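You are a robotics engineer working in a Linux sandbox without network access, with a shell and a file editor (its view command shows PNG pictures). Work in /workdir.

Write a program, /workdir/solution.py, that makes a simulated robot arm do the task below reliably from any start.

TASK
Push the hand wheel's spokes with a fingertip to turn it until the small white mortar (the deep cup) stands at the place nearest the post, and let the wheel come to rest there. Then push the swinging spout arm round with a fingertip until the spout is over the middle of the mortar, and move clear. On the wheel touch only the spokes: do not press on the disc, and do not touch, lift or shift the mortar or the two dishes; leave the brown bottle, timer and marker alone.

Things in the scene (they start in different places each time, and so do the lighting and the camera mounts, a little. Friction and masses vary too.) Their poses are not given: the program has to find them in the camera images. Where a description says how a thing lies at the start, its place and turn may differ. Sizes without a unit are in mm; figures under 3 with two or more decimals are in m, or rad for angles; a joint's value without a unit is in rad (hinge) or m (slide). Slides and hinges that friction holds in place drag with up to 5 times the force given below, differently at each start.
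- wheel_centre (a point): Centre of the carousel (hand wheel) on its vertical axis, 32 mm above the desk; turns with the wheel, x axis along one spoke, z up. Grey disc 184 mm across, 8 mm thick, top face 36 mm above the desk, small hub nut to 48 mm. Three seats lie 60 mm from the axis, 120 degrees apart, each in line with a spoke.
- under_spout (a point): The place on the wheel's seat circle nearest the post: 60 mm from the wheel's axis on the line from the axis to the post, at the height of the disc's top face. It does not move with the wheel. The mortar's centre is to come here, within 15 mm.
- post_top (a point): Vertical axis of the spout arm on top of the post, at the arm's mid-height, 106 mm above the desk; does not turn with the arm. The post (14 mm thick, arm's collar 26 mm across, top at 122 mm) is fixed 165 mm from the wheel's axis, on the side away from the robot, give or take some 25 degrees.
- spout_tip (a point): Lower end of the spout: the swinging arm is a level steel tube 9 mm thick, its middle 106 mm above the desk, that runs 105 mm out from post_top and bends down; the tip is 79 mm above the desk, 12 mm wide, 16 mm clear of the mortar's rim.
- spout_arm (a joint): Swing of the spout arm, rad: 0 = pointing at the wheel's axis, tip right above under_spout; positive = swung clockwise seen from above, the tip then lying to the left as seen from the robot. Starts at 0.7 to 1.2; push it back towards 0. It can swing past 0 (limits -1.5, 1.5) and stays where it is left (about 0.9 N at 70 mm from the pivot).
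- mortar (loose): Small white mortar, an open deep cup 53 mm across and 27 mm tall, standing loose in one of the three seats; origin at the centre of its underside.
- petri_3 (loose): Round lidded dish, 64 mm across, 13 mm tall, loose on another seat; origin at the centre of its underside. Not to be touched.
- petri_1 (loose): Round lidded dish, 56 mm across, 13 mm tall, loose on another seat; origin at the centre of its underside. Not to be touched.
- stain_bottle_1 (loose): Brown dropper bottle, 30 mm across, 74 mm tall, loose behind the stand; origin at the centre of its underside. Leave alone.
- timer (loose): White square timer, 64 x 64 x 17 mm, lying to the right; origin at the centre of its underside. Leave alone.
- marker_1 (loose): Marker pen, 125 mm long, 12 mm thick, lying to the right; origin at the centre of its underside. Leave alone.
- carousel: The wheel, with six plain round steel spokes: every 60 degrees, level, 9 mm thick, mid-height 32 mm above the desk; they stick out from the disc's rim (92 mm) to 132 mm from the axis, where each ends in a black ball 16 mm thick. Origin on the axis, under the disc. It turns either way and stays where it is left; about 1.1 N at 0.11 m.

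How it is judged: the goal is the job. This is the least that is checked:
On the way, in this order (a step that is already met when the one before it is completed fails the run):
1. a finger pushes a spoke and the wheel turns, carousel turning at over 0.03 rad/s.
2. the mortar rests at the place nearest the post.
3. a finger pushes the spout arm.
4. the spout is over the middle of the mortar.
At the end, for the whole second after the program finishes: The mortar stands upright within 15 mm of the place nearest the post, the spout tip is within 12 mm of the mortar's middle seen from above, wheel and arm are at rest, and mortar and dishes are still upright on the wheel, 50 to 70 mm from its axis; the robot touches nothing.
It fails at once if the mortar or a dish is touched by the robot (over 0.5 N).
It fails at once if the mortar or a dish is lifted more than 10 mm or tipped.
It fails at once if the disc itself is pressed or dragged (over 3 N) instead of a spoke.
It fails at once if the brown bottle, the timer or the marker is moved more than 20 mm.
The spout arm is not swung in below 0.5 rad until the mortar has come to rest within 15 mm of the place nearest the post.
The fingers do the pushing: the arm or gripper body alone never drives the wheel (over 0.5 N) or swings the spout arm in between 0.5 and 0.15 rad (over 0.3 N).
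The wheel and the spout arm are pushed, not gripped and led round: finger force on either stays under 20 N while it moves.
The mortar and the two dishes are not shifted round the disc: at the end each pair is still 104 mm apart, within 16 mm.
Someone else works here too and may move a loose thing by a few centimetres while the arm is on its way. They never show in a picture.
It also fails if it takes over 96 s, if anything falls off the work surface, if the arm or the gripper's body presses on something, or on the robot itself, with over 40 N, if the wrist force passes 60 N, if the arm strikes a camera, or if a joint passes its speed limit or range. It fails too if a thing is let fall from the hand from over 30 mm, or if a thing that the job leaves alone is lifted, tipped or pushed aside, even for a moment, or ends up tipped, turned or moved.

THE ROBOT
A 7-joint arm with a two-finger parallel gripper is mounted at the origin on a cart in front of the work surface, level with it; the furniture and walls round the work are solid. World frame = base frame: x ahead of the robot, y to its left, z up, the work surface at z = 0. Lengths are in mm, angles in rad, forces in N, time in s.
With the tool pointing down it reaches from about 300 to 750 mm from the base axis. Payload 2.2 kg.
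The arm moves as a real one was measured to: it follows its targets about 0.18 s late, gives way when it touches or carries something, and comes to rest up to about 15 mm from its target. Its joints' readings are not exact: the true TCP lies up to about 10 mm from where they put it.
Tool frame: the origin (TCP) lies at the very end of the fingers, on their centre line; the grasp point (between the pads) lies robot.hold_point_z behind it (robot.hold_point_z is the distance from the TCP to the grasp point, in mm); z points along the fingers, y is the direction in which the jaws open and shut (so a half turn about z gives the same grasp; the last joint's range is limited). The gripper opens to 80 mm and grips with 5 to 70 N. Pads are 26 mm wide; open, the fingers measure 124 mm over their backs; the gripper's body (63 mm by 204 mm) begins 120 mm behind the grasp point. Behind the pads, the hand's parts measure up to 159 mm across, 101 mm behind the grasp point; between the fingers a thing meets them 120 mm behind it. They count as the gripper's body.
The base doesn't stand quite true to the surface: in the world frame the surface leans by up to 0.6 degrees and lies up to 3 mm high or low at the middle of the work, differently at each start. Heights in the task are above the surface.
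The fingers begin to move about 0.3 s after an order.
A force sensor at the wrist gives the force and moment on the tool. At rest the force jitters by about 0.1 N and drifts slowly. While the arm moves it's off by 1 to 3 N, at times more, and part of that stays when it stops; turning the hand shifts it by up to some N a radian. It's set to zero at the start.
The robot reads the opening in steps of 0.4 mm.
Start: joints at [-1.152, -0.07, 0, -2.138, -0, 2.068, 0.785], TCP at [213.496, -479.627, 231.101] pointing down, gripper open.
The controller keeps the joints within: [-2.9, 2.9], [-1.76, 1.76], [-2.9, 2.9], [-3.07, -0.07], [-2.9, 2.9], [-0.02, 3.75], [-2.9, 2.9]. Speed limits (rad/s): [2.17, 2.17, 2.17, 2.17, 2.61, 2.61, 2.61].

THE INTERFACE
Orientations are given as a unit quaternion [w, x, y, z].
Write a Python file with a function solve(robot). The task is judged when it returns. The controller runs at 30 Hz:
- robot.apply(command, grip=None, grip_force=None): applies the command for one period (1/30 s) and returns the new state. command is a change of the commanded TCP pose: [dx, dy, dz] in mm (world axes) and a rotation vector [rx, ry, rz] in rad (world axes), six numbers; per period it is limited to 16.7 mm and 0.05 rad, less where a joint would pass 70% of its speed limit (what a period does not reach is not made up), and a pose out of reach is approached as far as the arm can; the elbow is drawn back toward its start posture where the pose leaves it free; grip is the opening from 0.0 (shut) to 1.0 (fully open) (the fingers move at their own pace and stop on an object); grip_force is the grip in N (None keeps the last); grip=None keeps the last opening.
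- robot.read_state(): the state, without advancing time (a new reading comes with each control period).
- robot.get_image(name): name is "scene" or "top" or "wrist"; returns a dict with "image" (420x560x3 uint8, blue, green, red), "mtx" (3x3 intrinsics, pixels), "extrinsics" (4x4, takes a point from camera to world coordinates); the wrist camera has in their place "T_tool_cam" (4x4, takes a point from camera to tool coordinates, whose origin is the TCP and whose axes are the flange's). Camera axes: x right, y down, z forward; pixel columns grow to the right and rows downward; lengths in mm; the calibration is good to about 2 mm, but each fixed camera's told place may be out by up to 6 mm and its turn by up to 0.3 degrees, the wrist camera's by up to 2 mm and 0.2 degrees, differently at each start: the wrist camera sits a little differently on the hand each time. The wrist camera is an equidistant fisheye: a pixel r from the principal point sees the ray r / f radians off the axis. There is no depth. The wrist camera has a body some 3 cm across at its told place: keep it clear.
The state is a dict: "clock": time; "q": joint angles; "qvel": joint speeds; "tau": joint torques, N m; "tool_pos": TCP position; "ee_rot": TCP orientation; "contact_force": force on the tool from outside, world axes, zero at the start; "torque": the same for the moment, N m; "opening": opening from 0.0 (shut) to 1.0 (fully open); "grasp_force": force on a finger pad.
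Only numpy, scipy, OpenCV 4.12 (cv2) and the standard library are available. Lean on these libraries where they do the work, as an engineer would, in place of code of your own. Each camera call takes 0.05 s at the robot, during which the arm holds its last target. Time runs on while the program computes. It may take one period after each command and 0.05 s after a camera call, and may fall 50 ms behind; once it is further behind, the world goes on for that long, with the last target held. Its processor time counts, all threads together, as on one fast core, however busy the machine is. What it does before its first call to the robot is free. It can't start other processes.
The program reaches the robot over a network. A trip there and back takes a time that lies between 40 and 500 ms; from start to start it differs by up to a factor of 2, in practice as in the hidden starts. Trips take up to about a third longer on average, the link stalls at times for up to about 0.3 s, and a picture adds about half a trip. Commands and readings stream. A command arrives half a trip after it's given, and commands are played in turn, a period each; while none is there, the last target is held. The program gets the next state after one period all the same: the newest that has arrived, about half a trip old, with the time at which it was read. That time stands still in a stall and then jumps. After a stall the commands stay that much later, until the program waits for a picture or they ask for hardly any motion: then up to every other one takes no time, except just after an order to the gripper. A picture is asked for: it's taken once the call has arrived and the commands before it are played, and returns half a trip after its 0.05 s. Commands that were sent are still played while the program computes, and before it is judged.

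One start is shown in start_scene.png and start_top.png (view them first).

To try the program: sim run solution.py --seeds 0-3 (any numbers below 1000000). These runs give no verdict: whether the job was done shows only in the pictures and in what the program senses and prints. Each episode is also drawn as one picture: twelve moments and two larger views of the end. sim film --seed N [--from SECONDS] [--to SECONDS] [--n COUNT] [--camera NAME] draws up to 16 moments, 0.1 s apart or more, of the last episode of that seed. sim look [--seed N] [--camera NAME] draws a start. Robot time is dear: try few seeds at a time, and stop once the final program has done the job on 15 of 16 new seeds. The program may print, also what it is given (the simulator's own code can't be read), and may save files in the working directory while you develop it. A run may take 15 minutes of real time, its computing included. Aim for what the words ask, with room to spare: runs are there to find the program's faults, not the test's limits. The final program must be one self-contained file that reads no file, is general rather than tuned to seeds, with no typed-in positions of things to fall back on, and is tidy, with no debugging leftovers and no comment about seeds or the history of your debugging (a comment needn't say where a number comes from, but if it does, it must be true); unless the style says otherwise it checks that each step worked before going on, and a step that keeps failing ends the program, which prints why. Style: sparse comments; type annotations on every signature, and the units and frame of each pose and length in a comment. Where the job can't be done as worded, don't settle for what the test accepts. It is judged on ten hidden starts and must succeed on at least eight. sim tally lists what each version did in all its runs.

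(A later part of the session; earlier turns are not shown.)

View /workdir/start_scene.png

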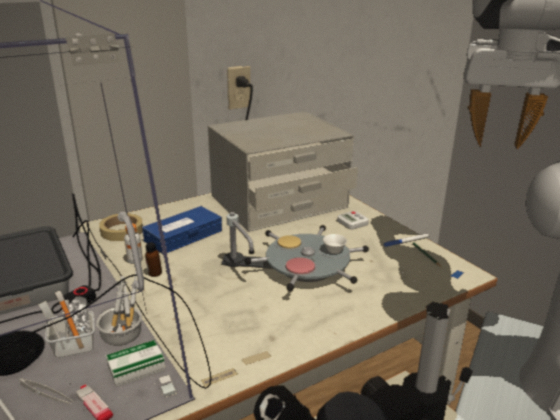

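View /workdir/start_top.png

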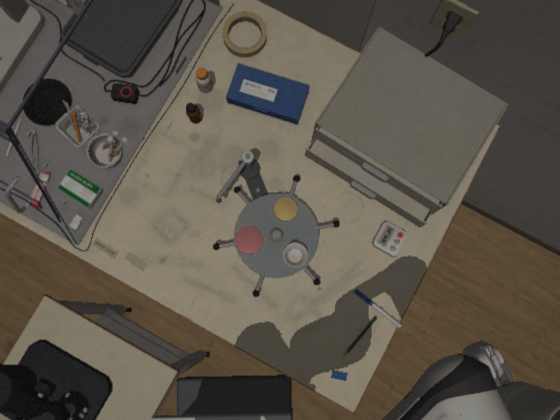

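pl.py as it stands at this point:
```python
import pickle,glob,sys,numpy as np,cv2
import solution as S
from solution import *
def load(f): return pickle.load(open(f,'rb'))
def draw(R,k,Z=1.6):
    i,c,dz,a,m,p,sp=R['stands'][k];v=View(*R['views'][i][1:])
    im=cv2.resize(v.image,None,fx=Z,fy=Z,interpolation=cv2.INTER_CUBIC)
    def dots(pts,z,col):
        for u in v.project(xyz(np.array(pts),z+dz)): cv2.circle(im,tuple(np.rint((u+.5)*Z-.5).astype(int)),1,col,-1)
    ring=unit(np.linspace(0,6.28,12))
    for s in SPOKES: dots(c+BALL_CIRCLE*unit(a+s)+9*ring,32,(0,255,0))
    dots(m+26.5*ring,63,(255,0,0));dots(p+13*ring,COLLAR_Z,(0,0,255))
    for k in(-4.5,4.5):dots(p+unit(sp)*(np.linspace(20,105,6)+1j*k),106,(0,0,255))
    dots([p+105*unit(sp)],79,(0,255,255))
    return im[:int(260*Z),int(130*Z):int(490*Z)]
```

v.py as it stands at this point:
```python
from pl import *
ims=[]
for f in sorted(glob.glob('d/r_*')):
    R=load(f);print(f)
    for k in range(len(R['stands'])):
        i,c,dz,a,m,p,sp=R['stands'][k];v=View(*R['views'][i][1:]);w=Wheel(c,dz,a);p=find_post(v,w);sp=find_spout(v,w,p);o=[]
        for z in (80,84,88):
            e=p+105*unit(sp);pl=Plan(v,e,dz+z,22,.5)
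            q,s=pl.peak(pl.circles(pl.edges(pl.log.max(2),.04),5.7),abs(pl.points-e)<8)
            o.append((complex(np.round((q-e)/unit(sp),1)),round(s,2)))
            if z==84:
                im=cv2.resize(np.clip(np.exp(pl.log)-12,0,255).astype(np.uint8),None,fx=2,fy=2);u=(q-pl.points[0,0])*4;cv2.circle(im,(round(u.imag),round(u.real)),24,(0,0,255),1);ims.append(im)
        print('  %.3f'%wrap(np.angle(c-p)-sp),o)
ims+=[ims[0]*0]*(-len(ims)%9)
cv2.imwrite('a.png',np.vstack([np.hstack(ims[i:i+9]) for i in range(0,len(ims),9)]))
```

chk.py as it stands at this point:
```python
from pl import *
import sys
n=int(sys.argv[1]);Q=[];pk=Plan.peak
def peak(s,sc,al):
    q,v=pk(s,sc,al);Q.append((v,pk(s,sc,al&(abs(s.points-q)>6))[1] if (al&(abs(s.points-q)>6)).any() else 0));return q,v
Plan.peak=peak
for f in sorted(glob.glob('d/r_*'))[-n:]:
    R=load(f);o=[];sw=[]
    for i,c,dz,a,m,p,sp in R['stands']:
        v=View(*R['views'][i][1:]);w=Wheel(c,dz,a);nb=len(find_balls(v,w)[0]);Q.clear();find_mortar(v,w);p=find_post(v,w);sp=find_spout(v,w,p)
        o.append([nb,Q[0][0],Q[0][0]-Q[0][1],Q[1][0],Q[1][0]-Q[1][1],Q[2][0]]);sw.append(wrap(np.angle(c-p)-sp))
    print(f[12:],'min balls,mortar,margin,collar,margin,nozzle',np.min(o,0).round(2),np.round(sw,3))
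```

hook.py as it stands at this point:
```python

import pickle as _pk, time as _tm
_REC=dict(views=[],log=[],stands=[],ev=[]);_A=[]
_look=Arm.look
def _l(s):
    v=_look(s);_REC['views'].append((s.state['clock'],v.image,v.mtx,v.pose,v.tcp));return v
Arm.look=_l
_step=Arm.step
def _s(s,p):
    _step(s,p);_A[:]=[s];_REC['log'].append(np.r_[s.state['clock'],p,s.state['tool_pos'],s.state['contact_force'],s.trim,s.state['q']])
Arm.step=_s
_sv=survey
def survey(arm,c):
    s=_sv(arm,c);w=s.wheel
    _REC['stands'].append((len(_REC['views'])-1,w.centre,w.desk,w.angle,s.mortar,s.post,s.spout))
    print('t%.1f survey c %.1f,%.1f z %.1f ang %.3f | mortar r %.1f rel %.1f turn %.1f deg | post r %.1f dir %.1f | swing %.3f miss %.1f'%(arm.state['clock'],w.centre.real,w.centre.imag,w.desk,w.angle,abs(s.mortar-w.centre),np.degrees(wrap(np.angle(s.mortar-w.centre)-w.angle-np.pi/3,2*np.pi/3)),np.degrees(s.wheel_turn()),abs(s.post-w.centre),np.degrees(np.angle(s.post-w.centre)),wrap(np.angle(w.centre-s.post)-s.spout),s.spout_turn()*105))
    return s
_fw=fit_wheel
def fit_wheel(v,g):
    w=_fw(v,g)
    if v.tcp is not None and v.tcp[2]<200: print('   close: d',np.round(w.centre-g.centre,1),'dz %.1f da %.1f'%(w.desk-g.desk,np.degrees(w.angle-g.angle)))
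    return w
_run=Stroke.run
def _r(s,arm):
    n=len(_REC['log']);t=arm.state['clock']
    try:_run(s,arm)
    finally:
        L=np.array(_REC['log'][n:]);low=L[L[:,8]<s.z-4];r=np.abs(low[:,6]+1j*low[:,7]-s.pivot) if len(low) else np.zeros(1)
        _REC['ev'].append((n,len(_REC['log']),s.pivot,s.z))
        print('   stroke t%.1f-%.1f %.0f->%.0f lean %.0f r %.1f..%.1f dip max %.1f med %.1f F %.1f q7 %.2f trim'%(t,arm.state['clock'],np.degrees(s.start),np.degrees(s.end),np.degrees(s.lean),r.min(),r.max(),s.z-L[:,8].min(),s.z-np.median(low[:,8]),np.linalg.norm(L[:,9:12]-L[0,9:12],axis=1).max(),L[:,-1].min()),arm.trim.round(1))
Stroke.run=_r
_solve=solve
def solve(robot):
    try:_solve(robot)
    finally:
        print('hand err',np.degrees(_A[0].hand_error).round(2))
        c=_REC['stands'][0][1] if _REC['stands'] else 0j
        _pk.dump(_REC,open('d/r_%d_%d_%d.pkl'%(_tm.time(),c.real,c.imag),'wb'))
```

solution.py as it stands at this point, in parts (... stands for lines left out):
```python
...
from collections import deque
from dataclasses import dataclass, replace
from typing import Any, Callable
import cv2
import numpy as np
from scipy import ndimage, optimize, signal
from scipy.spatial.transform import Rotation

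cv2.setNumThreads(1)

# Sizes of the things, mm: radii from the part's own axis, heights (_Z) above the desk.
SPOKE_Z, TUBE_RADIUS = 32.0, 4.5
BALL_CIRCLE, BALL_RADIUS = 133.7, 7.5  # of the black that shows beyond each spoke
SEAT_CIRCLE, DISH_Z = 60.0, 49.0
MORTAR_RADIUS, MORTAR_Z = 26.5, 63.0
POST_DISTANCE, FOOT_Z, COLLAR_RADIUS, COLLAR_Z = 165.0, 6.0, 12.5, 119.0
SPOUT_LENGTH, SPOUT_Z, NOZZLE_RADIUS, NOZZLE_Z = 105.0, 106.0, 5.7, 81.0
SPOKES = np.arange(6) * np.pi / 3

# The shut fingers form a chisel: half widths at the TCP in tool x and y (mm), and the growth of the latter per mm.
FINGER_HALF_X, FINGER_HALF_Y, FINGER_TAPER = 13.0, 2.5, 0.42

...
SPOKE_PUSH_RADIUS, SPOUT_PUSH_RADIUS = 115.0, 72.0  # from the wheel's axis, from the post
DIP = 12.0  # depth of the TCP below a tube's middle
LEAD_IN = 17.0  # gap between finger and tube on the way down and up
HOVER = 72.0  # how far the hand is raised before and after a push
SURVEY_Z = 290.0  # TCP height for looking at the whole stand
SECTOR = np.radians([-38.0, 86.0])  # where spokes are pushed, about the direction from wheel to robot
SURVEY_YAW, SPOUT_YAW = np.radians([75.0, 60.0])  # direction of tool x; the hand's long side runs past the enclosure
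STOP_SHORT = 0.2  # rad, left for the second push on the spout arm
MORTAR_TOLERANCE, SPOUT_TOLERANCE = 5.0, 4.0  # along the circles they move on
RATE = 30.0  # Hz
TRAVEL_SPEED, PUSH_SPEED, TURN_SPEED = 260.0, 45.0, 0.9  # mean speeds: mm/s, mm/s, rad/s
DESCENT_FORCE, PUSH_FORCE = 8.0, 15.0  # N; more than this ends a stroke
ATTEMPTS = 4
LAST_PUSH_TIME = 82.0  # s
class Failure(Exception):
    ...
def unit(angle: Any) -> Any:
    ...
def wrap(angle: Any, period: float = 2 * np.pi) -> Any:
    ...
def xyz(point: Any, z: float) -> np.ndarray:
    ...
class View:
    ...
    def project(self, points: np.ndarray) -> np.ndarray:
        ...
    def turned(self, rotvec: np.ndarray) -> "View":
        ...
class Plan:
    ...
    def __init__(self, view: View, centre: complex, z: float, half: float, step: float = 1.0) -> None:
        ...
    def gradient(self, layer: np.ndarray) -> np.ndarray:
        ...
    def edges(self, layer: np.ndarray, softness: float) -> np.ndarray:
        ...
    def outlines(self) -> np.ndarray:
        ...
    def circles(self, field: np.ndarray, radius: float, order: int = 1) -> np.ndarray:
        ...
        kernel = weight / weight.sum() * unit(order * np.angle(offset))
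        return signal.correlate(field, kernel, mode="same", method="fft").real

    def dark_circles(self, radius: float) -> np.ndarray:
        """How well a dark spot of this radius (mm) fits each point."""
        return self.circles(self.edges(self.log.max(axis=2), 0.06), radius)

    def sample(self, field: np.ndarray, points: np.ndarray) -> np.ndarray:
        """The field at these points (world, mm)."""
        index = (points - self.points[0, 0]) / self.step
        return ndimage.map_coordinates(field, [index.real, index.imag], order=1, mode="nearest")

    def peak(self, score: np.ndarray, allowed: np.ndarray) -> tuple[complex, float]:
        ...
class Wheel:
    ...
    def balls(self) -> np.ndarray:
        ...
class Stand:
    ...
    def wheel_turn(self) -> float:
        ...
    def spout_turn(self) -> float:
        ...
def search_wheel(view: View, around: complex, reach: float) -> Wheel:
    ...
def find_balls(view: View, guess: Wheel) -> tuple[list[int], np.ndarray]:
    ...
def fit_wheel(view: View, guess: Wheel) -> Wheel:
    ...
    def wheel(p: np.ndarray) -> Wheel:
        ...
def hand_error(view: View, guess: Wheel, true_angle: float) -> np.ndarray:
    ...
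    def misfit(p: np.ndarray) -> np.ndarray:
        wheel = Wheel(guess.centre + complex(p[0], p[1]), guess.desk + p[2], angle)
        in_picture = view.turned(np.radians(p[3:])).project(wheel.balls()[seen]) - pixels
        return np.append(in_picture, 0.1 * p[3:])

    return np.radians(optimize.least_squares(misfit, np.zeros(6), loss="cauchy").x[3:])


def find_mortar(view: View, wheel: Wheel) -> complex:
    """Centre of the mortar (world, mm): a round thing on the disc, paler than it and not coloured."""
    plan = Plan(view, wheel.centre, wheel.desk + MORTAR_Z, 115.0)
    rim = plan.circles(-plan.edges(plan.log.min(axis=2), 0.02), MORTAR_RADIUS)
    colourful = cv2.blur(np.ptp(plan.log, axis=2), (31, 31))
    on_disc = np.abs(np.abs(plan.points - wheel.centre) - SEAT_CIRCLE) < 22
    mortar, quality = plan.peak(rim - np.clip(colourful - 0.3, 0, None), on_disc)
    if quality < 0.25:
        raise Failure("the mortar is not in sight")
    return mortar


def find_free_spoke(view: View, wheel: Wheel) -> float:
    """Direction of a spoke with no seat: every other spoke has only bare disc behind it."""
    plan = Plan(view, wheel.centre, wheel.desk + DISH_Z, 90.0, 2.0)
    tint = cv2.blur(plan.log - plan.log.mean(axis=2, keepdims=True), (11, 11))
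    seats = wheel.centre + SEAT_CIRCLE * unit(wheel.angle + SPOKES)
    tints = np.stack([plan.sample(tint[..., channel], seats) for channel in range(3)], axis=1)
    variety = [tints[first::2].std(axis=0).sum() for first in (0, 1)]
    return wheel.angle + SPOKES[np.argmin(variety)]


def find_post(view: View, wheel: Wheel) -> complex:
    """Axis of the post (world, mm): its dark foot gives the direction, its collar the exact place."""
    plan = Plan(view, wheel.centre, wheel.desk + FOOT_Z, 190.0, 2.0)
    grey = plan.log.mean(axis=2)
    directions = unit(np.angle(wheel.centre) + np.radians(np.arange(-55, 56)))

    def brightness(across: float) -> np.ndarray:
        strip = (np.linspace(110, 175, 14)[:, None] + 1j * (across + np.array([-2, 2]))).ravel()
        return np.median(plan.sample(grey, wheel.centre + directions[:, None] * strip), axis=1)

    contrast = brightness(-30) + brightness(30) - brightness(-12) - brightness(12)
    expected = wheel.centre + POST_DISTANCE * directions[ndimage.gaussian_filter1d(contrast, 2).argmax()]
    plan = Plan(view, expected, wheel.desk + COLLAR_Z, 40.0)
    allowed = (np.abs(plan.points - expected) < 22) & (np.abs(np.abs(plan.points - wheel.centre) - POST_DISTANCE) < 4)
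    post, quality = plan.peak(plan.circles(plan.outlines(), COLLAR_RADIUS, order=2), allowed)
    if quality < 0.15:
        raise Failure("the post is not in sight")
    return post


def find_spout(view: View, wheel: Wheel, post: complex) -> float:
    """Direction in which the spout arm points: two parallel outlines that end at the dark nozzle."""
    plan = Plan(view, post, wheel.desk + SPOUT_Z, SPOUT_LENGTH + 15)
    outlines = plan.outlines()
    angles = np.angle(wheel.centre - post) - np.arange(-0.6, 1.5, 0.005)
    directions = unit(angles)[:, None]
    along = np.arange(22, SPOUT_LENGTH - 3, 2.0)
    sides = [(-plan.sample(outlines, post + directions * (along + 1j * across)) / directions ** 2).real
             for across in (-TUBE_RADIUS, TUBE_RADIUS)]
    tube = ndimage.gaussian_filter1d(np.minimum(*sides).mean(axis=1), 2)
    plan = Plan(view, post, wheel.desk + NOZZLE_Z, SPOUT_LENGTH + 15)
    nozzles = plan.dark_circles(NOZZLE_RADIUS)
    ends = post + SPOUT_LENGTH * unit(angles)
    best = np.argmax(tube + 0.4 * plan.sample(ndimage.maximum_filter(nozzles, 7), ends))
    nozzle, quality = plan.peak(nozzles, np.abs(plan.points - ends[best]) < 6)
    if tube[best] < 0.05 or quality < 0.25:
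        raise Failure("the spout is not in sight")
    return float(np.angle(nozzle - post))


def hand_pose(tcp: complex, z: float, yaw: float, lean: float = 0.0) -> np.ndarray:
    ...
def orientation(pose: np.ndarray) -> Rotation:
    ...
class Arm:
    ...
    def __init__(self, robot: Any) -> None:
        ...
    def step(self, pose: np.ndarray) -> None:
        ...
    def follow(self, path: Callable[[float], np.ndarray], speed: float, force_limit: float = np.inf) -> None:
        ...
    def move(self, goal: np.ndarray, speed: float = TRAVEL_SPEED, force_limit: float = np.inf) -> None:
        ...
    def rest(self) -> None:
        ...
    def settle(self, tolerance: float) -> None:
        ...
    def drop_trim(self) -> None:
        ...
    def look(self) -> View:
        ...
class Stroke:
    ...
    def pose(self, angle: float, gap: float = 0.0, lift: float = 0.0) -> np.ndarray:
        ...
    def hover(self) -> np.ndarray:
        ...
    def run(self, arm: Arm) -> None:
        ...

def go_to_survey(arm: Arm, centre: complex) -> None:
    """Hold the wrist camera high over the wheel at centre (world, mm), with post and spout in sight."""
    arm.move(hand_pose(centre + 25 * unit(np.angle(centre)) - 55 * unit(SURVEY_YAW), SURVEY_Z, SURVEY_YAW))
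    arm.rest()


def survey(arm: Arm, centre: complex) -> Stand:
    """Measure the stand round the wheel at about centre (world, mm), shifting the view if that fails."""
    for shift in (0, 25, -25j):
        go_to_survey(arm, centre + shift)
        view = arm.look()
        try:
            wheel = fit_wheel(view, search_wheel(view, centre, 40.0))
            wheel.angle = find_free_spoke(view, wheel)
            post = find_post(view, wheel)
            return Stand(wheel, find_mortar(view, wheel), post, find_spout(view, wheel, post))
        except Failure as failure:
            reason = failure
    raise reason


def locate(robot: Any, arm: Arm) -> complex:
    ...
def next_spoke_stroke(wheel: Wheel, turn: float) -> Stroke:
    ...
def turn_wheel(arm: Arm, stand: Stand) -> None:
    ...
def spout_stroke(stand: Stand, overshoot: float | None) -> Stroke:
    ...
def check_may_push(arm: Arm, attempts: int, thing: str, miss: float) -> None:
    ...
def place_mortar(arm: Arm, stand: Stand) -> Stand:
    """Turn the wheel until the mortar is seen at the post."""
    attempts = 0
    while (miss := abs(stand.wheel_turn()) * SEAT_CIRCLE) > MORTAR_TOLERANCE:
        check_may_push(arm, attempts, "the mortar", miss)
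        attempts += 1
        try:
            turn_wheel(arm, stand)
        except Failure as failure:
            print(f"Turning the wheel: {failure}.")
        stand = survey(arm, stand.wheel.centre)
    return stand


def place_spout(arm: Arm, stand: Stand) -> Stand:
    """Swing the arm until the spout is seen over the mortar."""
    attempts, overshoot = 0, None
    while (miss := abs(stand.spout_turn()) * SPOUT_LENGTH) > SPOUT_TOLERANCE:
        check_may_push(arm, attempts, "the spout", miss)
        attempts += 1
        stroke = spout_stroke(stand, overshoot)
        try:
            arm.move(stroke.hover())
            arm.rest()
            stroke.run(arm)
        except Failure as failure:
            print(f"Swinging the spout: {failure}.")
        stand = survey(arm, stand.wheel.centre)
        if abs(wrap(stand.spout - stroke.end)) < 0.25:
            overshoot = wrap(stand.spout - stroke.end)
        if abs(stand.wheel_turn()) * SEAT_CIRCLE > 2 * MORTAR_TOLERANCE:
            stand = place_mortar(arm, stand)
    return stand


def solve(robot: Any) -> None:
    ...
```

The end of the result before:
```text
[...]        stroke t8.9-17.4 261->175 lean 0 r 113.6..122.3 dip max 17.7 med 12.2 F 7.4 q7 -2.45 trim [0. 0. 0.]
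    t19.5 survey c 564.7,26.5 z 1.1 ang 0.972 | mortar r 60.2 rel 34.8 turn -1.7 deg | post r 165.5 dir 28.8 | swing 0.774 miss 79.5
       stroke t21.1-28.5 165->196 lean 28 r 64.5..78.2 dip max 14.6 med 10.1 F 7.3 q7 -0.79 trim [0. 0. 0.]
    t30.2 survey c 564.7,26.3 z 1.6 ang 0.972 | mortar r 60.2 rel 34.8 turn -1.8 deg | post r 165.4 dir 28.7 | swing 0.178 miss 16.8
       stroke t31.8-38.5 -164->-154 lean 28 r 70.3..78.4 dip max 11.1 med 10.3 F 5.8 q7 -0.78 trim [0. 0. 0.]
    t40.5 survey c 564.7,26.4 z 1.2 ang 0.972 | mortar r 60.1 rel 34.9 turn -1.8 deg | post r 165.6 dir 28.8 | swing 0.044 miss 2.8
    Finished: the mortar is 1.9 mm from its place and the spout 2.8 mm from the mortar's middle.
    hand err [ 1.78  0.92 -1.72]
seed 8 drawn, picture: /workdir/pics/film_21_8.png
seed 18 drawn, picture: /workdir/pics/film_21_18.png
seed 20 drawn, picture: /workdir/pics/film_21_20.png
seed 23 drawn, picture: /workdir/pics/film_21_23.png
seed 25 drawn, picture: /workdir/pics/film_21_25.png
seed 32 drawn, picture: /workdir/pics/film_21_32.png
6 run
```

```bash
cd /workdir; cat > v.py <<'E'
from pl import *
g=lambda s:load(glob.glob('d/r_*'+s+'.pkl')[-1])
A=g('497_-73');B=g('483_-127');C=g('582_19');D=g('578_-38')
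cv2.imwrite('a.png',np.vstack([np.hstack([draw(A,0),draw(A,3),draw(B,0)]),np.hstack([draw(B,1),draw(C,3),draw(D,3)])]))
E
python3 v.py; python3 chk.py 6
```

View /workdir/a.png

```text
50_483_-127.pkl min balls,mortar,margin,collar,margin,nozzle [5.   0.5  0.14 0.24 0.08 0.57] [1.007 1.043 0.151 0.036]
50_500_-40.pkl min balls,mortar,margin,collar,margin,nozzle [6.   0.58 0.23 0.38 0.22 0.63] [0.779 0.778 0.188 0.028]
61_477_66.pkl min balls,mortar,margin,collar,margin,nozzle [5.   0.68 0.39 0.35 0.18 0.36] [ 1.041  1.047  0.196 -0.002]
66_497_-73.pkl min balls,mortar,margin,collar,margin,nozzle [5.   0.53 0.23 0.16 0.06 0.36] [ 1.016  1.017  0.185 -0.222  0.102 -0.229]
02_564_26.pkl min balls,mortar,margin,collar,margin,nozzle [5.   0.52 0.23 0.44 0.31 0.54] [0.777 0.774 0.178 0.044]
16_543_49.pkl min balls,mortar,margin,collar,margin,nozzle [5.   0.54 0.18 0.29 0.16 0.57] [ 1.162  1.161  0.225 -0.048 -0.014]
```

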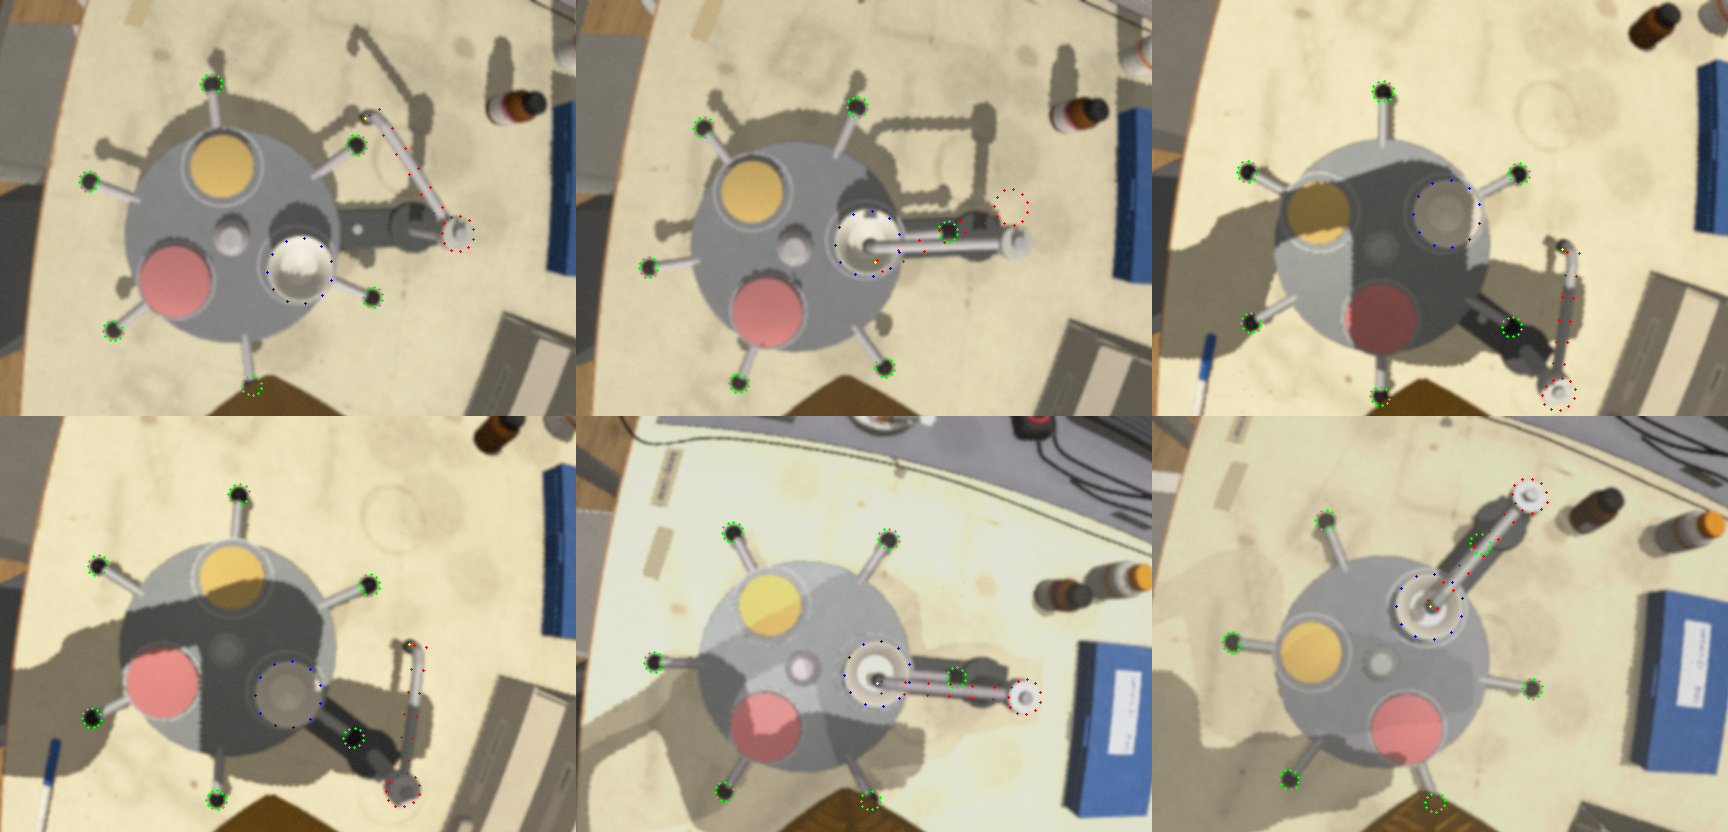

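```bash
cd /workdir; cat > v.py <<'E'
from pl import *
def post_scores(view,wheel):
    ang=np.radians(np.arange(-55,55.1,.5));directions=unit(np.angle(wheel.centre)+ang)[:,None]
    plan=Plan(view,wheel.centre,wheel.desk+FOOT_Z,190.,1.5);e=plan.edges(plan.log.mean(axis=2),.03)
    out={}
    for hw in (13,14.5,16,17.5,19):
        along=np.linspace(100,150,18)
        s=[(plan.sample(e,wheel.centre+directions*(along+1j*k*hw))/(1j*k*directions)).real.mean(1) for k in(-1,1)]
        out[hw]=(s[0]+s[1])/2
    plan=Plan(view,wheel.centre,wheel.desk+COLLAR_Z,185.);c=plan.circles(plan.outlines(),COLLAR_RADIUS,2)
    col=plan.sample(ndimage.maximum_filter(c,5),wheel.centre+165*directions[:,0])
    return ang+np.angle(wheel.centre),out,col
for f in sorted(glob.glob('d/r_*')):
    R=load(f);true=np.median([np.angle(s[5]-s[1]) for s in R['stands']])
    for k in (0,1,-1):
        i,c,dz,a,m,p,sp=R['stands'][k];v=View(*R['views'][i][1:]);w=Wheel(c,dz,a)
        ang,o,col=post_scores(v,w);near=abs(ang-true)<.03;far=abs(ang-true)>.08
        pr=lambda s:'%.2f/%.2f'%(s[near].max(),s[far].max())
        plan = Plan(v, c, dz + MORTAR_Z, 115.0);rim = plan.circles(-plan.edges(plan.log.min(axis=2), 0.02), MORTAR_RADIUS)
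        cf=cv2.blur(np.ptp(plan.log, axis=2), (31, 31));sc=rim-np.clip(cf-.3,0,None);al=(abs(abs(plan.points-c)-60)<22)
        q1,s1=plan.peak(sc,al);q2,s2=plan.peak(sc,al&(abs(plan.points-q1)>6));cc=lambda q:plan.sample(cf,np.array([q]))[0]
        print(f[15:-4].ljust(9),k,'foot',*[pr(s) for s in o.values()],'col',pr(col),'sum',pr(o[16]+col),'| mortar %.2f c%.2f, 2nd %.2f c%.2f d%.0f'%(s1,cc(q1),s2,cc(q2),abs(q1-q2)))
E
python3 v.py
```

```text
519_-74   0 foot 0.36/0.19 0.42/0.20 0.66/0.24 0.77/0.24 0.74/0.23 col 0.38/0.12 sum 1.04/0.29 | mortar 0.69 c0.08, 2nd 0.31 c0.08 d11
519_-74   1 foot 0.27/0.38 0.48/0.37 0.71/0.34 0.80/0.35 0.76/0.34 col 0.38/0.09 sum 1.09/0.35 | mortar 0.66 c0.08, 2nd 0.19 c0.08 d139
519_-74   -1 foot 0.34/0.38 0.28/0.38 0.46/0.42 0.70/0.41 0.79/0.41 col 0.39/0.14 sum 0.74/0.36 | mortar 0.61 c0.08, 2nd 0.26 c0.04 d32
564_25    0 foot 0.36/0.36 0.46/0.35 0.58/0.31 0.61/0.25 0.51/0.27 col 0.43/0.15 sum 1.02/0.31 | mortar 0.64 c0.12, 2nd 0.26 c0.35 d96
564_25    1 foot 0.36/0.31 0.46/0.26 0.75/0.24 0.83/0.24 0.80/0.23 col 0.44/0.15 sum 1.19/0.24 | mortar 0.70 c0.12, 2nd 0.24 c0.11 d71
564_25    -1 foot 0.22/0.44 0.34/0.41 0.67/0.38 0.85/0.39 0.83/0.39 col 0.45/0.17 sum 1.12/0.45 | mortar 0.64 c0.14, 2nd 0.30 c0.10 d64
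510_-98   0 foot 0.36/0.33 0.39/0.31 0.71/0.31 0.80/0.29 0.77/0.26 col 0.31/0.13 sum 1.02/0.31 | mortar 0.54 c0.07, 2nd 0.41 c0.08 d13
510_-98   1 foot 0.38/0.30 0.39/0.30 0.72/0.26 0.80/0.23 0.77/0.20 col 0.31/0.13 sum 1.03/0.31 | mortar 0.66 c0.10, 2nd 0.31 c0.05 d36
510_-98   -1 foot 0.60/0.33 0.75/0.33 0.70/0.27 0.47/0.24 0.53/0.22 col 0.31/0.13 sum 0.97/0.27 | mortar 0.66 c0.09, 2nd 0.32 c0.07 d22
577_-40   0 foot 0.34/0.33 0.40/0.35 0.68/0.34 0.78/0.34 0.76/0.32 col 0.39/0.13 sum 1.07/0.35 | mortar 0.46 c0.06, 2nd 0.20 c0.03 d36
577_-40   1 foot 0.42/0.28 0.58/0.30 0.69/0.28 0.78/0.26 0.75/0.28 col 0.38/0.14 sum 1.08/0.32 | mortar 0.49 c0.05, 2nd 0.24 c0.01 d101
577_-40   -1 foot 0.48/0.39 0.37/0.49 0.56/0.49 0.70/0.43 0.72/0.36 col 0.39/0.12 sum 0.92/0.46 | mortar 0.44 c0.08, 2nd 0.19 c0.15 d102
505_83    0 foot 0.48/0.38 0.56/0.37 0.77/0.34 0.83/0.28 0.79/0.25 col 0.41/0.13 sum 1.18/0.34 | mortar 0.71 c0.04, 2nd 0.31 c0.06 d15
505_83    1 foot 0.56/0.30 0.58/0.30 0.77/0.29 0.83/0.28 0.80/0.26 col 0.41/0.14 sum 1.18/0.39 | mortar 0.71 c0.12, 2nd 0.37 c0.04 d130
505_83    -1 foot 0.76/0.30 0.74/0.30 0.59/0.29 0.54/0.37 0.69/0.40 col 0.40/0.12 sum 0.92/0.38 | mortar 0.49 c0.11, 2nd 0.32 c0.02 d65
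578_-38   0 foot 0.36/0.33 0.41/0.35 0.68/0.35 0.78/0.33 0.76/0.32 col 0.39/0.13 sum 1.07/0.35 | mortar 0.45 c0.05, 2nd 0.21 c0.03 d35
578_-38   1 foot 0.45/0.29 0.55/0.29 0.68/0.29 0.78/0.28 0.76/0.28 col 0.40/0.14 sum 1.08/0.31 | mortar 0.47 c0.05, 2nd 0.25 c0.03 d131
578_-38   -1 foot 0.29/0.43 0.48/0.34 0.71/0.35 0.79/0.37 0.77/0.34 col 0.39/0.12 sum 1.10/0.43 | mortar 0.48 c0.07, 2nd 0.19 c0.03 d130
467_-99   0 foot 0.35/0.33 0.40/0.31 0.69/0.37 0.79/0.30 0.78/0.33 col 0.36/0.11 sum 1.05/0.36 | mortar 0.73 c0.09, 2nd 0.25 c0.08 d17
467_-99   1 foot 0.25/0.32 0.49/0.28 0.73/0.31 0.80/0.28 0.77/0.28 col 0.35/0.14 sum 1.08/0.35 | mortar 0.72 c0.10, 2nd 0.26 c0.07 d14
467_-99   -1 foot 0.02/0.49 0.47/0.38 0.73/0.30 0.80/0.28 0.77/0.28 col 0.35/0.13 sum 1.08/0.31 | mortar 0.61 c0.10, 2nd 0.23 c0.11 d8
541_-66   0 foot 0.37/0.42 0.41/0.43 0.66/0.35 0.78/0.32 0.80/0.33 col 0.37/0.10 sum 1.03/0.34 | mortar 0.57 c0.10, 2nd 0.20 c0.04 d121
541_-66   1 foot 0.40/0.43 0.59/0.32 0.74/0.25 0.81/0.23 0.80/0.21 col 0.39/0.09 sum 1.14/0.25 | mortar 0.70 c0.10, 2nd 0.24 c0.04 d62
541_-66   -1 foot 0.16/0.42 0.50/0.33 0.68/0.25 0.82/0.26 0.82/0.27 col 0.39/0.11 sum 1.07/0.31 | mortar 0.64 c0.10, 2nd 0.21 c0.04 d62
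582_19    0 foot 0.37/0.29 0.42/0.25 0.70/0.25 0.79/0.24 0.77/0.26 col 0.28/0.11 sum 0.98/0.28 | mortar 0.48 c0.05, 2nd 0.38 c0.02 d56
582_19    1 foot 0.43/0.29 0.48/0.28 0.69/0.28 0.79/0.27 0.77/0.26 col 0.33/0.11 sum 1.02/0.37 | mortar 0.63 c0.06, 2nd 0.36 c0.28 d99
582_19    -1 foot 0.43/0.37 0.50/0.34 0.71/0.33 0.80/0.35 0.78/0.32 col 0.34/0.11 sum 1.06/0.38 | mortar 0.58 c0.06, 2nd 0.33 c0.29 d93
483_-127  0 foot 0.32/0.40 0.47/0.38 0.74/0.35 0.83/0.30 0.79/0.27 col 0.24/0.19 sum 0.96/0.44 | mortar 0.50 c0.16, 2nd 0.36 c0.06 d106
483_-127  1 foot 0.43/0.32 0.56/0.33 0.76/0.32 0.82/0.30 0.78/0.37 col 0.45/0.20 sum 1.21/0.32 | mortar 0.71 c0.16, 2nd 0.27 c0.09 d135
483_-127  -1 foot 0.33/0.31 0.49/0.33 0.75/0.32 0.82/0.30 0.78/0.32 col 0.59/0.13 sum 1.33/0.32 | mortar 0.72 c0.14, 2nd 0.27 c0.09 d135
500_-40   0 foot 0.28/0.28 0.48/0.28 0.72/0.25 0.81/0.25 0.79/0.28 col 0.38/0.08 sum 1.11/0.23 | mortar 0.75 c0.12, 2nd 0.24 c0.09 d80
500_-40   1 foot 0.43/0.37 0.57/0.30 0.75/0.38 0.82/0.41 0.79/0.34 col 0.40/0.07 sum 1.15/0.39 | mortar 0.62 c0.12, 2nd 0.26 c0.13 d6
500_-40   -1 foot 0.20/0.46 0.50/0.51 0.73/0.43 0.82/0.41 0.79/0.35 col 0.40/0.09 sum 1.14/0.45 | mortar 0.60 c0.11, 2nd 0.37 c0.12 d7
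477_66    0 foot 0.36/0.31 0.46/0.30 0.71/0.25 0.79/0.26 0.75/0.28 col 0.35/0.19 sum 1.06/0.32 | mortar 0.78 c0.15, 2nd 0.38 c0.16 d23
477_66    1 foot 0.41/0.34 0.54/0.36 0.73/0.33 0.79/0.30 0.76/0.27 col 0.39/0.17 sum 1.11/0.47 | mortar 0.79 c0.16, 2nd 0.27 c0.16 d5
477_66    -1 foot 0.11/0.32 0.50/0.41 0.72/0.43 0.79/0.34 0.75/0.36 col 0.35/0.15 sum 1.05/0.51 | mortar 0.72 c0.17, 2nd 0.29 c0.15 d135
497_-73   0 foot 0.25/0.33 0.28/0.33 0.47/0.26 0.61/0.37 0.63/0.41 col 0.32/0.20 sum 0.80/0.38 | mortar 0.53 c0.11, 2nd 0.28 c0.01 d76
497_-73   1 foot 0.27/0.19 0.38/0.25 0.57/0.33 0.72/0.41 0.73/0.46 col 0.32/0.17 sum 0.89/0.41 | mortar 0.63 c0.11, 2nd 0.29 c0.01 d69
497_-73   -1 foot -0.06/0.48 0.35/0.64 0.40/0.56 0.66/0.42 0.72/0.45 col 0.31/0.18 sum 0.71/0.58 | mortar 0.55 c0.10, 2nd 0.29 c0.00 d70
564_26    0 foot 0.37/0.36 0.48/0.31 0.60/0.30 0.60/0.26 0.48/0.23 col 0.44/0.15 sum 1.03/0.31 | mortar 0.63 c0.12, 2nd 0.29 c0.37 d98
564_26    1 foot 0.40/0.32 0.48/0.27 0.76/0.29 0.83/0.28 0.79/0.28 col 0.45/0.14 sum 1.21/0.22 | mortar 0.69 c0.12, 2nd 0.33 c0.10 d68
564_26    -1 foot 0.33/0.40 0.69/0.40 0.82/0.40 0.85/0.39 0.80/0.39 col 0.45/0.16 sum 1.27/0.43 | mortar 0.64 c0.13, 2nd 0.30 c0.10 d69
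543_49    0 foot 0.48/0.36 0.48/0.30 0.58/0.28 0.62/0.27 0.56/0.31 col 0.31/0.16 sum 0.89/0.33 | mortar 0.67 c0.06, 2nd 0.22 c0.06 d14
543_49    1 foot 0.53/0.27 0.54/0.27 0.75/0.27 0.82/0.37 0.79/0.40 col 0.29/0.16 sum 1.04/0.29 | mortar 0.68 c0.08, 2nd 0.32 c0.07 d14
543_49    -1 foot 0.48/0.43 0.52/0.41 0.71/0.36 0.82/0.36 0.79/0.38 col 0.29/0.12 sum 1.01/0.39 | mortar 0.64 c0.07, 2nd 0.34 c0.07 d12
```

```bash
cd /workdir; cat > v.py <<'E'
from pl import *
from collections import defaultdict
M=defaultdict(list);D=[]
for f in sorted(glob.glob('d/r_*')):
    R=load(f)
    for i,c,dz,a,m,p,sp in R['stands']:
        v=View(*R['views'][i][1:])
        plan = Plan(v, c, dz + MORTAR_Z, 115.0);rim = plan.circles(-plan.edges(plan.log.min(axis=2), 0.02), MORTAR_RADIUS)
        rim1 = plan.circles(-plan.edges(plan.log.min(axis=2), 0.01), MORTAR_RADIUS)
        ol=plan.circles(plan.outlines(),26.5,2)
        cf=cv2.blur(np.ptp(plan.log, axis=2), (31, 31));pen=2*np.clip(cf-.22,0,None);al=(abs(abs(plan.points-c)-60)<14)
        C={'rim':rim-pen,'rim1':rim1-pen,'rim+ol':rim+ol-pen}
        for z,r in ((40,13),(40,14.5),(40,16),(44,14.5)):
            p2=Plan(v,c,dz+z,115.);fl=p2.circles(-p2.edges(p2.log.min(axis=2),.02),r);C['floor%s_%s'%(z,r)]=rim+.5*fl-pen
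        for k,sc in C.items():
            q1,s1=plan.peak(sc,al&(abs(plan.points-m)<4));q2,s2=plan.peak(sc,al&(abs(plan.points-m)>7));M[k].append((s1,s1-s2,abs(q1-m)))
for k,x in M.items(): x=np.array(x);print(k,np.sort(x[:,0])[:3].round(2),np.sort(x[:,1])[:6].round(2),x[:,1].mean().round(2),x[:,2].max().round(1))
E
python3 v.py
```

```text
rim [0.31 0.43 0.44] [0.03 0.1  0.11 0.13 0.14 0.17] 0.34 0.0
rim1 [0.36 0.52 0.52] [0.05 0.1  0.14 0.15 0.19 0.22] 0.38 0.4
rim+ol [0.65 0.86 0.87] [0.23 0.29 0.31 0.32 0.36 0.43] 0.66 0.8
floor40_13 [0.49 0.55 0.59] [0.21 0.22 0.23 0.23 0.24 0.27] 0.43 0.6
floor40_14.5 [0.62 0.64 0.67] [0.29 0.29 0.29 0.3  0.3  0.31] 0.5 0.8
floor40_16 [0.61 0.64 0.65] [0.16 0.24 0.25 0.26 0.3  0.31] 0.5 1.0
floor44_14.5 [0.62 0.66 0.67] [0.28 0.29 0.31 0.31 0.31 0.31] 0.51 0.6
```

```bash
cd /workdir; python3 - <<'E'
s=open('/workdir/solution.py').read()
def rep(a,b):
    global s
    assert s.count(a)==1,a
    s=s.replace(a,b)
rep("MORTAR_RADIUS, MORTAR_Z = 26.5, 63.0","MORTAR_RADIUS, MORTAR_Z, MORTAR_FLOOR_RADIUS, MORTAR_FLOOR_Z = 26.5, 63.0, 14.5, 42.0")
rep("POST_DISTANCE, FOOT_Z, COLLAR_RADIUS, COLLAR_Z = 165.0, 6.0, 12.5, 119.0","POST_DISTANCE, FOOT_HALF_WIDTH, FOOT_Z, COLLAR_RADIUS, COLLAR_Z = 165.0, 17.5, 6.0, 12.5, 119.0")
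rep("# Sizes of the things, mm: radii","# Sizes of the things as they show in the pictures, mm: radii")
rep("from the part's own axis, heights (_Z) above the desk.","from the part's own axis, heights (_Z) above the desk.")
rep("133.7, 7.5  # of the black that shows beyond each spoke","133.7, 7.5")
a=s.index("def find_mortar");b=s.index("def find_free_spoke")
s=s[:a]+'''def find_mortar(view: View, wheel: Wheel) -> complex:
    """Centre of the mortar (world, mm): a pale rim over a paler floor, not coloured like the dishes."""
    floor = Plan(view, wheel.centre, wheel.desk + MORTAR_FLOOR_Z, 115.0).pale_circles(MORTAR_FLOOR_RADIUS)
    plan = Plan(view, wheel.centre, wheel.desk + MORTAR_Z, 115.0)
    colourful = cv2.blur(np.ptp(plan.log, axis=2), (31, 31))
    score = plan.pale_circles(MORTAR_RADIUS) + 0.5 * floor - 2 * np.clip(colourful - 0.25, 0, None)
    mortar, quality = plan.peak(score, np.abs(np.abs(plan.points - wheel.centre) - SEAT_CIRCLE) < 18)
    if quality < 0.35:
        raise Failure("the mortar is not in sight")
    return mortar


'''+s[b:]
a=s.index("def find_post");b=s.index("def find_spout")
s=s[:a]+'''def find_post(view: View, wheel: Wheel) -> complex:
    """Axis of the post (world, mm): a round collar above the end of a dark foot that runs out from the wheel."""
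    directions = unit(np.angle(wheel.centre) + np.radians(np.arange(-60, 60, 0.5)))
    plan = Plan(view, wheel.centre, wheel.desk + FOOT_Z, POST_DISTANCE, 1.5)
    edges = plan.edges(plan.log.mean(axis=2), 0.03)
    foot = np.zeros(len(directions))
    for side in (-1j, 1j):
        border = wheel.centre + np.outer(np.linspace(100, 150, 18) + side * FOOT_HALF_WIDTH, directions)
        foot += (plan.sample(edges, border) / (side * directions)).real.mean(axis=0) / 2
    plan = Plan(view, wheel.centre, wheel.desk + COLLAR_Z, POST_DISTANCE + 20)
    collars = plan.circles(plan.outlines(), COLLAR_RADIUS, order=2)
    places = wheel.centre + POST_DISTANCE * directions
    score = foot + plan.sample(ndimage.maximum_filter(collars, 5), places)
    if score.max() < 0.55:
        raise Failure("the post is not in sight")
    return plan.peak(collars, np.abs(plan.points - places[score.argmax()]) < 4)[0]


'''+s[b:]
rep('''    def sample(''','''    def pale_circles(self, radius: float) -> np.ndarray:
        """How well a whitish spot of this radius (mm) fits each point."""
        return self.circles(-self.edges(self.log.min(axis=2), 0.02), radius)

    def sample(''')
rep('''def survey(arm: Arm, centre: complex) -> Stand:
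    """Measure the stand round the wheel at about centre (world, mm), shifting the view if that fails."""''',
'''def survey(arm: Arm, centre: complex, before: Stand | None = None) -> Stand:
    """Measure the stand round the wheel at about centre (world, mm), shifting the view if that fails.

    The post is fixed, so its place beside the wheel is kept from the survey before, if there is one.
    """''')
rep("post = find_post(view, wheel)\n","post = find_post(view, wheel) if before is None else before.post + wheel.centre - before.wheel.centre\n")
s=s.replace("survey(arm, stand.wheel.centre)","survey(arm, stand.wheel.centre, stand)")
open('/workdir/solution.py','w').write(s)
h=open('/workdir/hook.py').read().replace("def survey(arm,c):","def survey(arm,c,b=None):").replace("_sv(arm,c)","_sv(arm,c,b)")
open('/workdir/hook.py','w').write(h)
E
cat > v.py <<'E'
from pl import *
for f in sorted(glob.glob('d/r_*')):
    R=load(f);o=[]
    for i,c,dz,a,m,p,sp in R['stands']:
        v=View(*R['views'][i][1:]);w=Wheel(c,dz,a);q=find_post(v,w);o.append('%.1f/%.1f/%.1f'%(abs(q-c),np.angle(q-c,1),abs(find_mortar(v,w)-m)))
    print(*o)
E
python3 v.py; cat solution.py hook.py > dev.py; sim run dev.py --seeds 20,100-103 | grep -v drawn
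```

```text
164.9/-28.3/0.6 164.5/-28.4/0.5 164.9/-28.4/0.2 164.4/-28.3/0.4
165.4/28.8/0.1 165.3/28.9/0.3 165.4/28.9/0.0 165.3/28.8/0.2 165.6/28.8/0.1 165.7/28.9/0.1
165.0/-18.4/0.2 165.0/-18.4/0.2 165.3/-18.2/0.3
165.9/34.0/0.1 165.9/34.0/0.2 165.8/34.2/0.3
165.1/-4.1/0.1 165.0/-4.1/0.2 164.7/-4.1/0.2
165.2/33.9/0.2 165.1/33.9/0.2 165.6/34.0/0.4 165.4/34.0/0.1
164.7/-28.2/0.7 164.5/-28.1/0.4 165.3/-28.2/0.4 164.4/-28.3/0.3
165.4/-16.6/0.3 164.7/-16.6/0.4 165.9/-16.7/0.4 165.4/-16.7/0.4
165.1/-23.0/0.2 165.5/-23.0/0.2 165.7/-23.0/0.5 165.2/-23.1/0.3 165.8/-22.9/0.2
167.3/-54.0/0.2 163.5/-53.6/0.5 164.3/-53.5/0.6 163.7/-53.6/0.7
165.7/-14.2/0.1 165.1/-14.3/0.2 165.7/-14.2/0.3 165.3/-14.4/0.2
164.2/-7.5/0.6 163.5/-7.3/0.3 164.2/-7.3/0.3 164.0/-7.6/0.3
164.4/-14.2/0.3 164.6/-14.2/0.3 165.3/-14.4/0.2 164.8/-14.3/0.3 165.1/-14.3/0.1 164.9/-14.2/0.3
165.2/28.8/0.1 165.5/28.8/0.2 165.4/28.7/0.2 165.6/28.8/0.1
164.7/-0.7/0.1 164.5/-0.7/0.2 165.1/-0.6/0.1 164.9/-0.7/0.1 165.0/-0.7/0.3
seed 20: ran (36.85 s, 0.15 s of it while the program computed)
  peaks (forces smoothed over 0.04 s; joint_speed as a share of its limit): {'wrist_N': 3.77, 'joint_speed': 0.51}
  printed:
    t5.4 survey c 497.0,-73.9 z 1.6 ang 0.337 | mortar r 60.5 rel -1.8 turn 28.3 deg | post r 164.4 dir -14.2 | swing 1.017 miss 133.3
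       close: d (3+3.9j) dz 1.7 da 0.5
       stroke t7.9-13.7 140->168 lean 0 r 114.3..120.0 dip max 17.5 med 12.6 F 3.8 q7 -0.62 trim [0. 0. 0.]
    t15.8 survey c 497.2,-74.4 z 1.9 ang 0.833 | mortar r 59.9 rel -1.7 turn -0.3 deg | post r 164.4 dir -14.2 | swing 1.015 miss 106.3
       stroke t17.5-24.4 108->154 lean 8 r 67.1..80.9 dip max 16.7 med 11.6 F 4.1 q7 -0.51 trim [0. 0. 0.]
    t26.3 survey c 496.8,-74.3 z 0.9 ang 0.835 | mortar r 60.1 rel -1.5 turn -0.6 deg | post r 164.4 dir -14.2 | swing 0.186 miss 18.9
       stroke t27.8-33.6 154->165 lean 8 r 69.6..80.2 dip max 15.9 med 10.7 F 4.0 q7 -0.53 trim [0. 0. 0.]
    t35.4 survey c 497.0,-74.1 z 1.3 ang 0.835 | mortar r 59.9 rel -2.0 turn -0.1 deg | post r 164.4 dir -14.2 | swing 0.004 miss 0.3
    Finished: the mortar is 0.1 mm from its place and the spout 0.6 mm from the mortar's middle.
    hand err [ 1.66  0.33 -1.76]
seed 100: ran (45.47 s, 0.28 s of it while the program computed)
  peaks (forces smoothed over 0.04 s; joint_speed as a share of its limit): {'wrist_N': 4.59, 'joint_speed': 0.57}
  printed:
    t5.3 survey c 501.2,-101.1 z 0.4 ang 2.071 | mortar r 60.0 rel 0.5 turn 31.2 deg | post r 164.1 dir -29.7 | swing 1.206 miss 154.9
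       close: d (-0.3+5.4j) dz 6.2 da 0.9
       stroke t8.1-13.4 240->255 lean 0 r 113.4..117.9 dip max 13.3 med 12.4 F 3.5 q7 -2.49 trim [0. 0. 0.]
       close: d (0.4+0.6j) dz -1.6 da 1.5
       stroke t17.1-23.2 136->150 lean 0 r 114.2..120.0 dip max 18.6 med 12.0 F 2.9 q7 -0.29 trim [0. 0. 0.]
    t25.3 survey c 501.3,-101.4 z -0.7 ang 0.549 | mortar r 60.8 rel -0.0 turn -1.1 deg | post r 164.1 dir -29.7 | swing 1.206 miss 125.5
       stroke t26.9-33.2 81->138 lean 8 r 66.6..81.4 dip max 15.6 med 9.9 F 5.0 q7 -0.59 trim [0. 0. 0.]
    t35.0 survey c 501.4,-101.2 z -0.4 ang 0.549 | mortar r 60.2 rel -0.4 turn -0.7 deg | post r 164.1 dir -29.7 | swing 0.186 miss 18.7
       stroke t36.5-42.3 138->148 lean 8 r 71.3..80.4 dip max 15.9 med 10.8 F 4.6 q7 -0.62 trim [0. 0. 0.]
    t44.0 survey c 501.4,-101.5 z -0.9 ang 0.549 | mortar r 60.5 rel 0.2 turn -1.3 deg | post r 164.1 dir -29.7 | swing 0.009 miss -0.4
    Finished: the mortar is 1.4 mm from its place and the spout 1.4 mm from the mortar's middle.
    hand err [ 0.98 -0.26 -1.71]
seed 101: ran (45.93 s, 0.25 s of it while the program computed)
  peaks (forces smoothed over 0.04 s; joint_speed as a share of its limit): {'wrist_N': 4.29, 'joint_speed': 0.61}
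  printed:
    t5.3 survey c 469.0,-153.5 z -1.8 ang 1.917 | mortar r 61.5 rel -0.3 turn 69.8 deg | post r 165.6 dir -0.7 | swing 0.738 miss 117.4
       close: d (6+4.2j) dz 1.9 da 0.6
       stroke t8.0-13.3 230->248 lean 0 r 114.5..116.8 dip max 13.6 med 12.8 F 2.1 q7 -2.48 trim [0. 0. 0.]
       close: d (0.3-0.4j) dz -1.5 da 0.6
       stroke t17.0-23.8 128->180 lean 0 r 113.1..118.4 dip max 18.3 med 12.3 F 4.2 q7 -1.11 trim [0. 0. 0.]
    t25.7 survey c 469.3,-153.8 z -1.3 ang 1.071 | mortar r 60.4 rel -0.6 turn -1.4 deg | post r 165.6 dir -0.7 | swing 0.730 miss 75.1
       stroke t27.3-33.9 138->167 lean 8 r 66.2..78.7 dip max 15.2 med 11.1 F 4.5 q7 -0.62 trim [0. 0. 0.]
    t35.6 survey c 468.8,-153.7 z -1.5 ang 1.071 | mortar r 60.4 rel -0.4 turn -1.6 deg | post r 165.6 dir -0.7 | swing 0.164 miss 15.5
       stroke t37.1-42.8 167->176 lean 8 r 71.0..76.8 dip max 13.4 med 12.3 F 3.8 q7 -0.64 trim [0. 0. 0.]
    t44.5 survey c 469.1,-153.6 z -1.6 ang 1.073 | mortar r 60.4 rel -0.6 turn -1.5 deg | post r 165.6 dir -0.7 | swing 0.016 miss 0.1
    Finished: the mortar is 1.6 mm from its place and the spout 0.3 mm from the mortar's middle.
    hand err [ 1.49  1.21 -1.99]
seed 102: ran (44.63 s, 0.26 s of it while the program computed)
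  peaks (forces smoothed over 0.04 s; joint_speed as a share of its limit): {'wrist_N': 4.36, 'joint_speed': 0.57}
  printed:
    t5.3 survey c 465.7,-147.6 z -3.5 ang 1.472 | mortar r 59.9 rel 0.2 turn 55.6 deg | post r 164.9 dir -39.9 | swing 0.778 miss 119.6
       close: d (1.1+5.7j) dz 4.8 da 0.6
       stroke t7.8-14.3 205->248 lean 0 r 114.2..118.8 dip max 13.2 med 11.7 F 3.4 q7 -2.49 trim [0. 0. 0.]
       close: d (2.4+0.1j) dz -0.6 da 0.7
       stroke t18.0-24.0 129->140 lean 0 r 113.7..119.9 dip max 18.4 med 12.0 F 2.4 q7 -0.20 trim [0. 0. 0.]
    t26.1 survey c 465.3,-148.3 z -4.2 ang 0.350 | mortar r 60.5 rel 0.3 turn -0.3 deg | post r 164.9 dir -39.9 | swing 0.779 miss 81.5
       stroke t27.6-33.2 95->128 lean 8 r 69.6..82.1 dip max 16.1 med 10.2 F 5.4 q7 -0.72 trim [0. 0. 0.]
    t35.0 survey c 464.7,-148.4 z -5.0 ang 0.350 | mortar r 60.5 rel 0.7 turn -0.7 deg | post r 164.9 dir -39.9 | swing 0.185 miss 18.7
       stroke t36.5-41.4 128->139 lean 8 r 73.1..81.3 dip max 16.0 med 11.2 F 3.9 q7 -0.75 trim [0. 0. 0.]
    t43.2 survey c 464.8,-147.6 z -6.2 ang 0.350 | mortar r 61.4 rel 0.0 turn -0.0 deg | post r 164.9 dir -39.9 | swing -0.000 miss -0.0
    Finished: the mortar is 1.4 mm from its place and the spout 1.5 mm from the mortar's middle.
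    hand err [ 0.76  0.35 -1.94]
seed 103: ran (46.08 s, 0.18 s of it while the program computed)
  peaks (forces smoothed over 0.04 s; joint_speed as a share of its limit): {'wrist_N': 3.88, 'joint_speed': 0.53}
  printed:
    t5.3 survey c 551.0,14.6 z -2.3 ang 0.298 | mortar r 60.5 rel -0.3 turn 49.1 deg | post r 165.4 dir 5.9 | swing 0.719 miss 112.1
       close: d (1.5+4.2j) dz 6.0 da 0.8
       stroke t8.5-14.4 258->268 lean 0 r 114.0..116.9 dip max 13.3 med 12.3 F 2.7 q7 -2.47 trim [0. 0. 0.]
       close: d (1.9-1.8j) dz -6.2 da 1.1
       stroke t18.1-24.5 149->186 lean 0 r 112.8..119.0 dip max 19.8 med 14.2 F 3.7 q7 -0.82 trim [0. 0. 0.]
    t26.5 survey c 550.7,14.8 z -1.7 ang 1.186 | mortar r 60.8 rel -0.5 turn -1.5 deg | post r 165.4 dir 5.9 | swing 0.719 miss 73.8
       stroke t28.1-34.6 145->174 lean 26 r 67.3..83.4 dip max 16.0 med 10.9 F 4.8 q7 -0.73 trim [0. 0. 0.]
    t36.3 survey c 550.7,14.6 z -2.4 ang 1.185 | mortar r 60.5 rel -0.5 turn -1.5 deg | post r 165.4 dir 5.9 | swing 0.170 miss 16.2
       stroke t37.8-42.7 174->182 lean 26 r 68.5..79.9 dip max 13.2 med 12.1 F 3.6 q7 -0.75 trim [0. 0. 0.]
    t44.7 survey c 550.7,14.8 z -1.9 ang 1.187 | mortar r 60.4 rel -0.6 turn -1.5 deg | post r 165.4 dir 5.9 | swing -0.014 miss -3.1
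    Finished: the mortar is 1.7 mm from its place and the spout 3.1 mm from the mortar's middle.
    hand err [ 1.69  1.09 -1.73]
5 run
```

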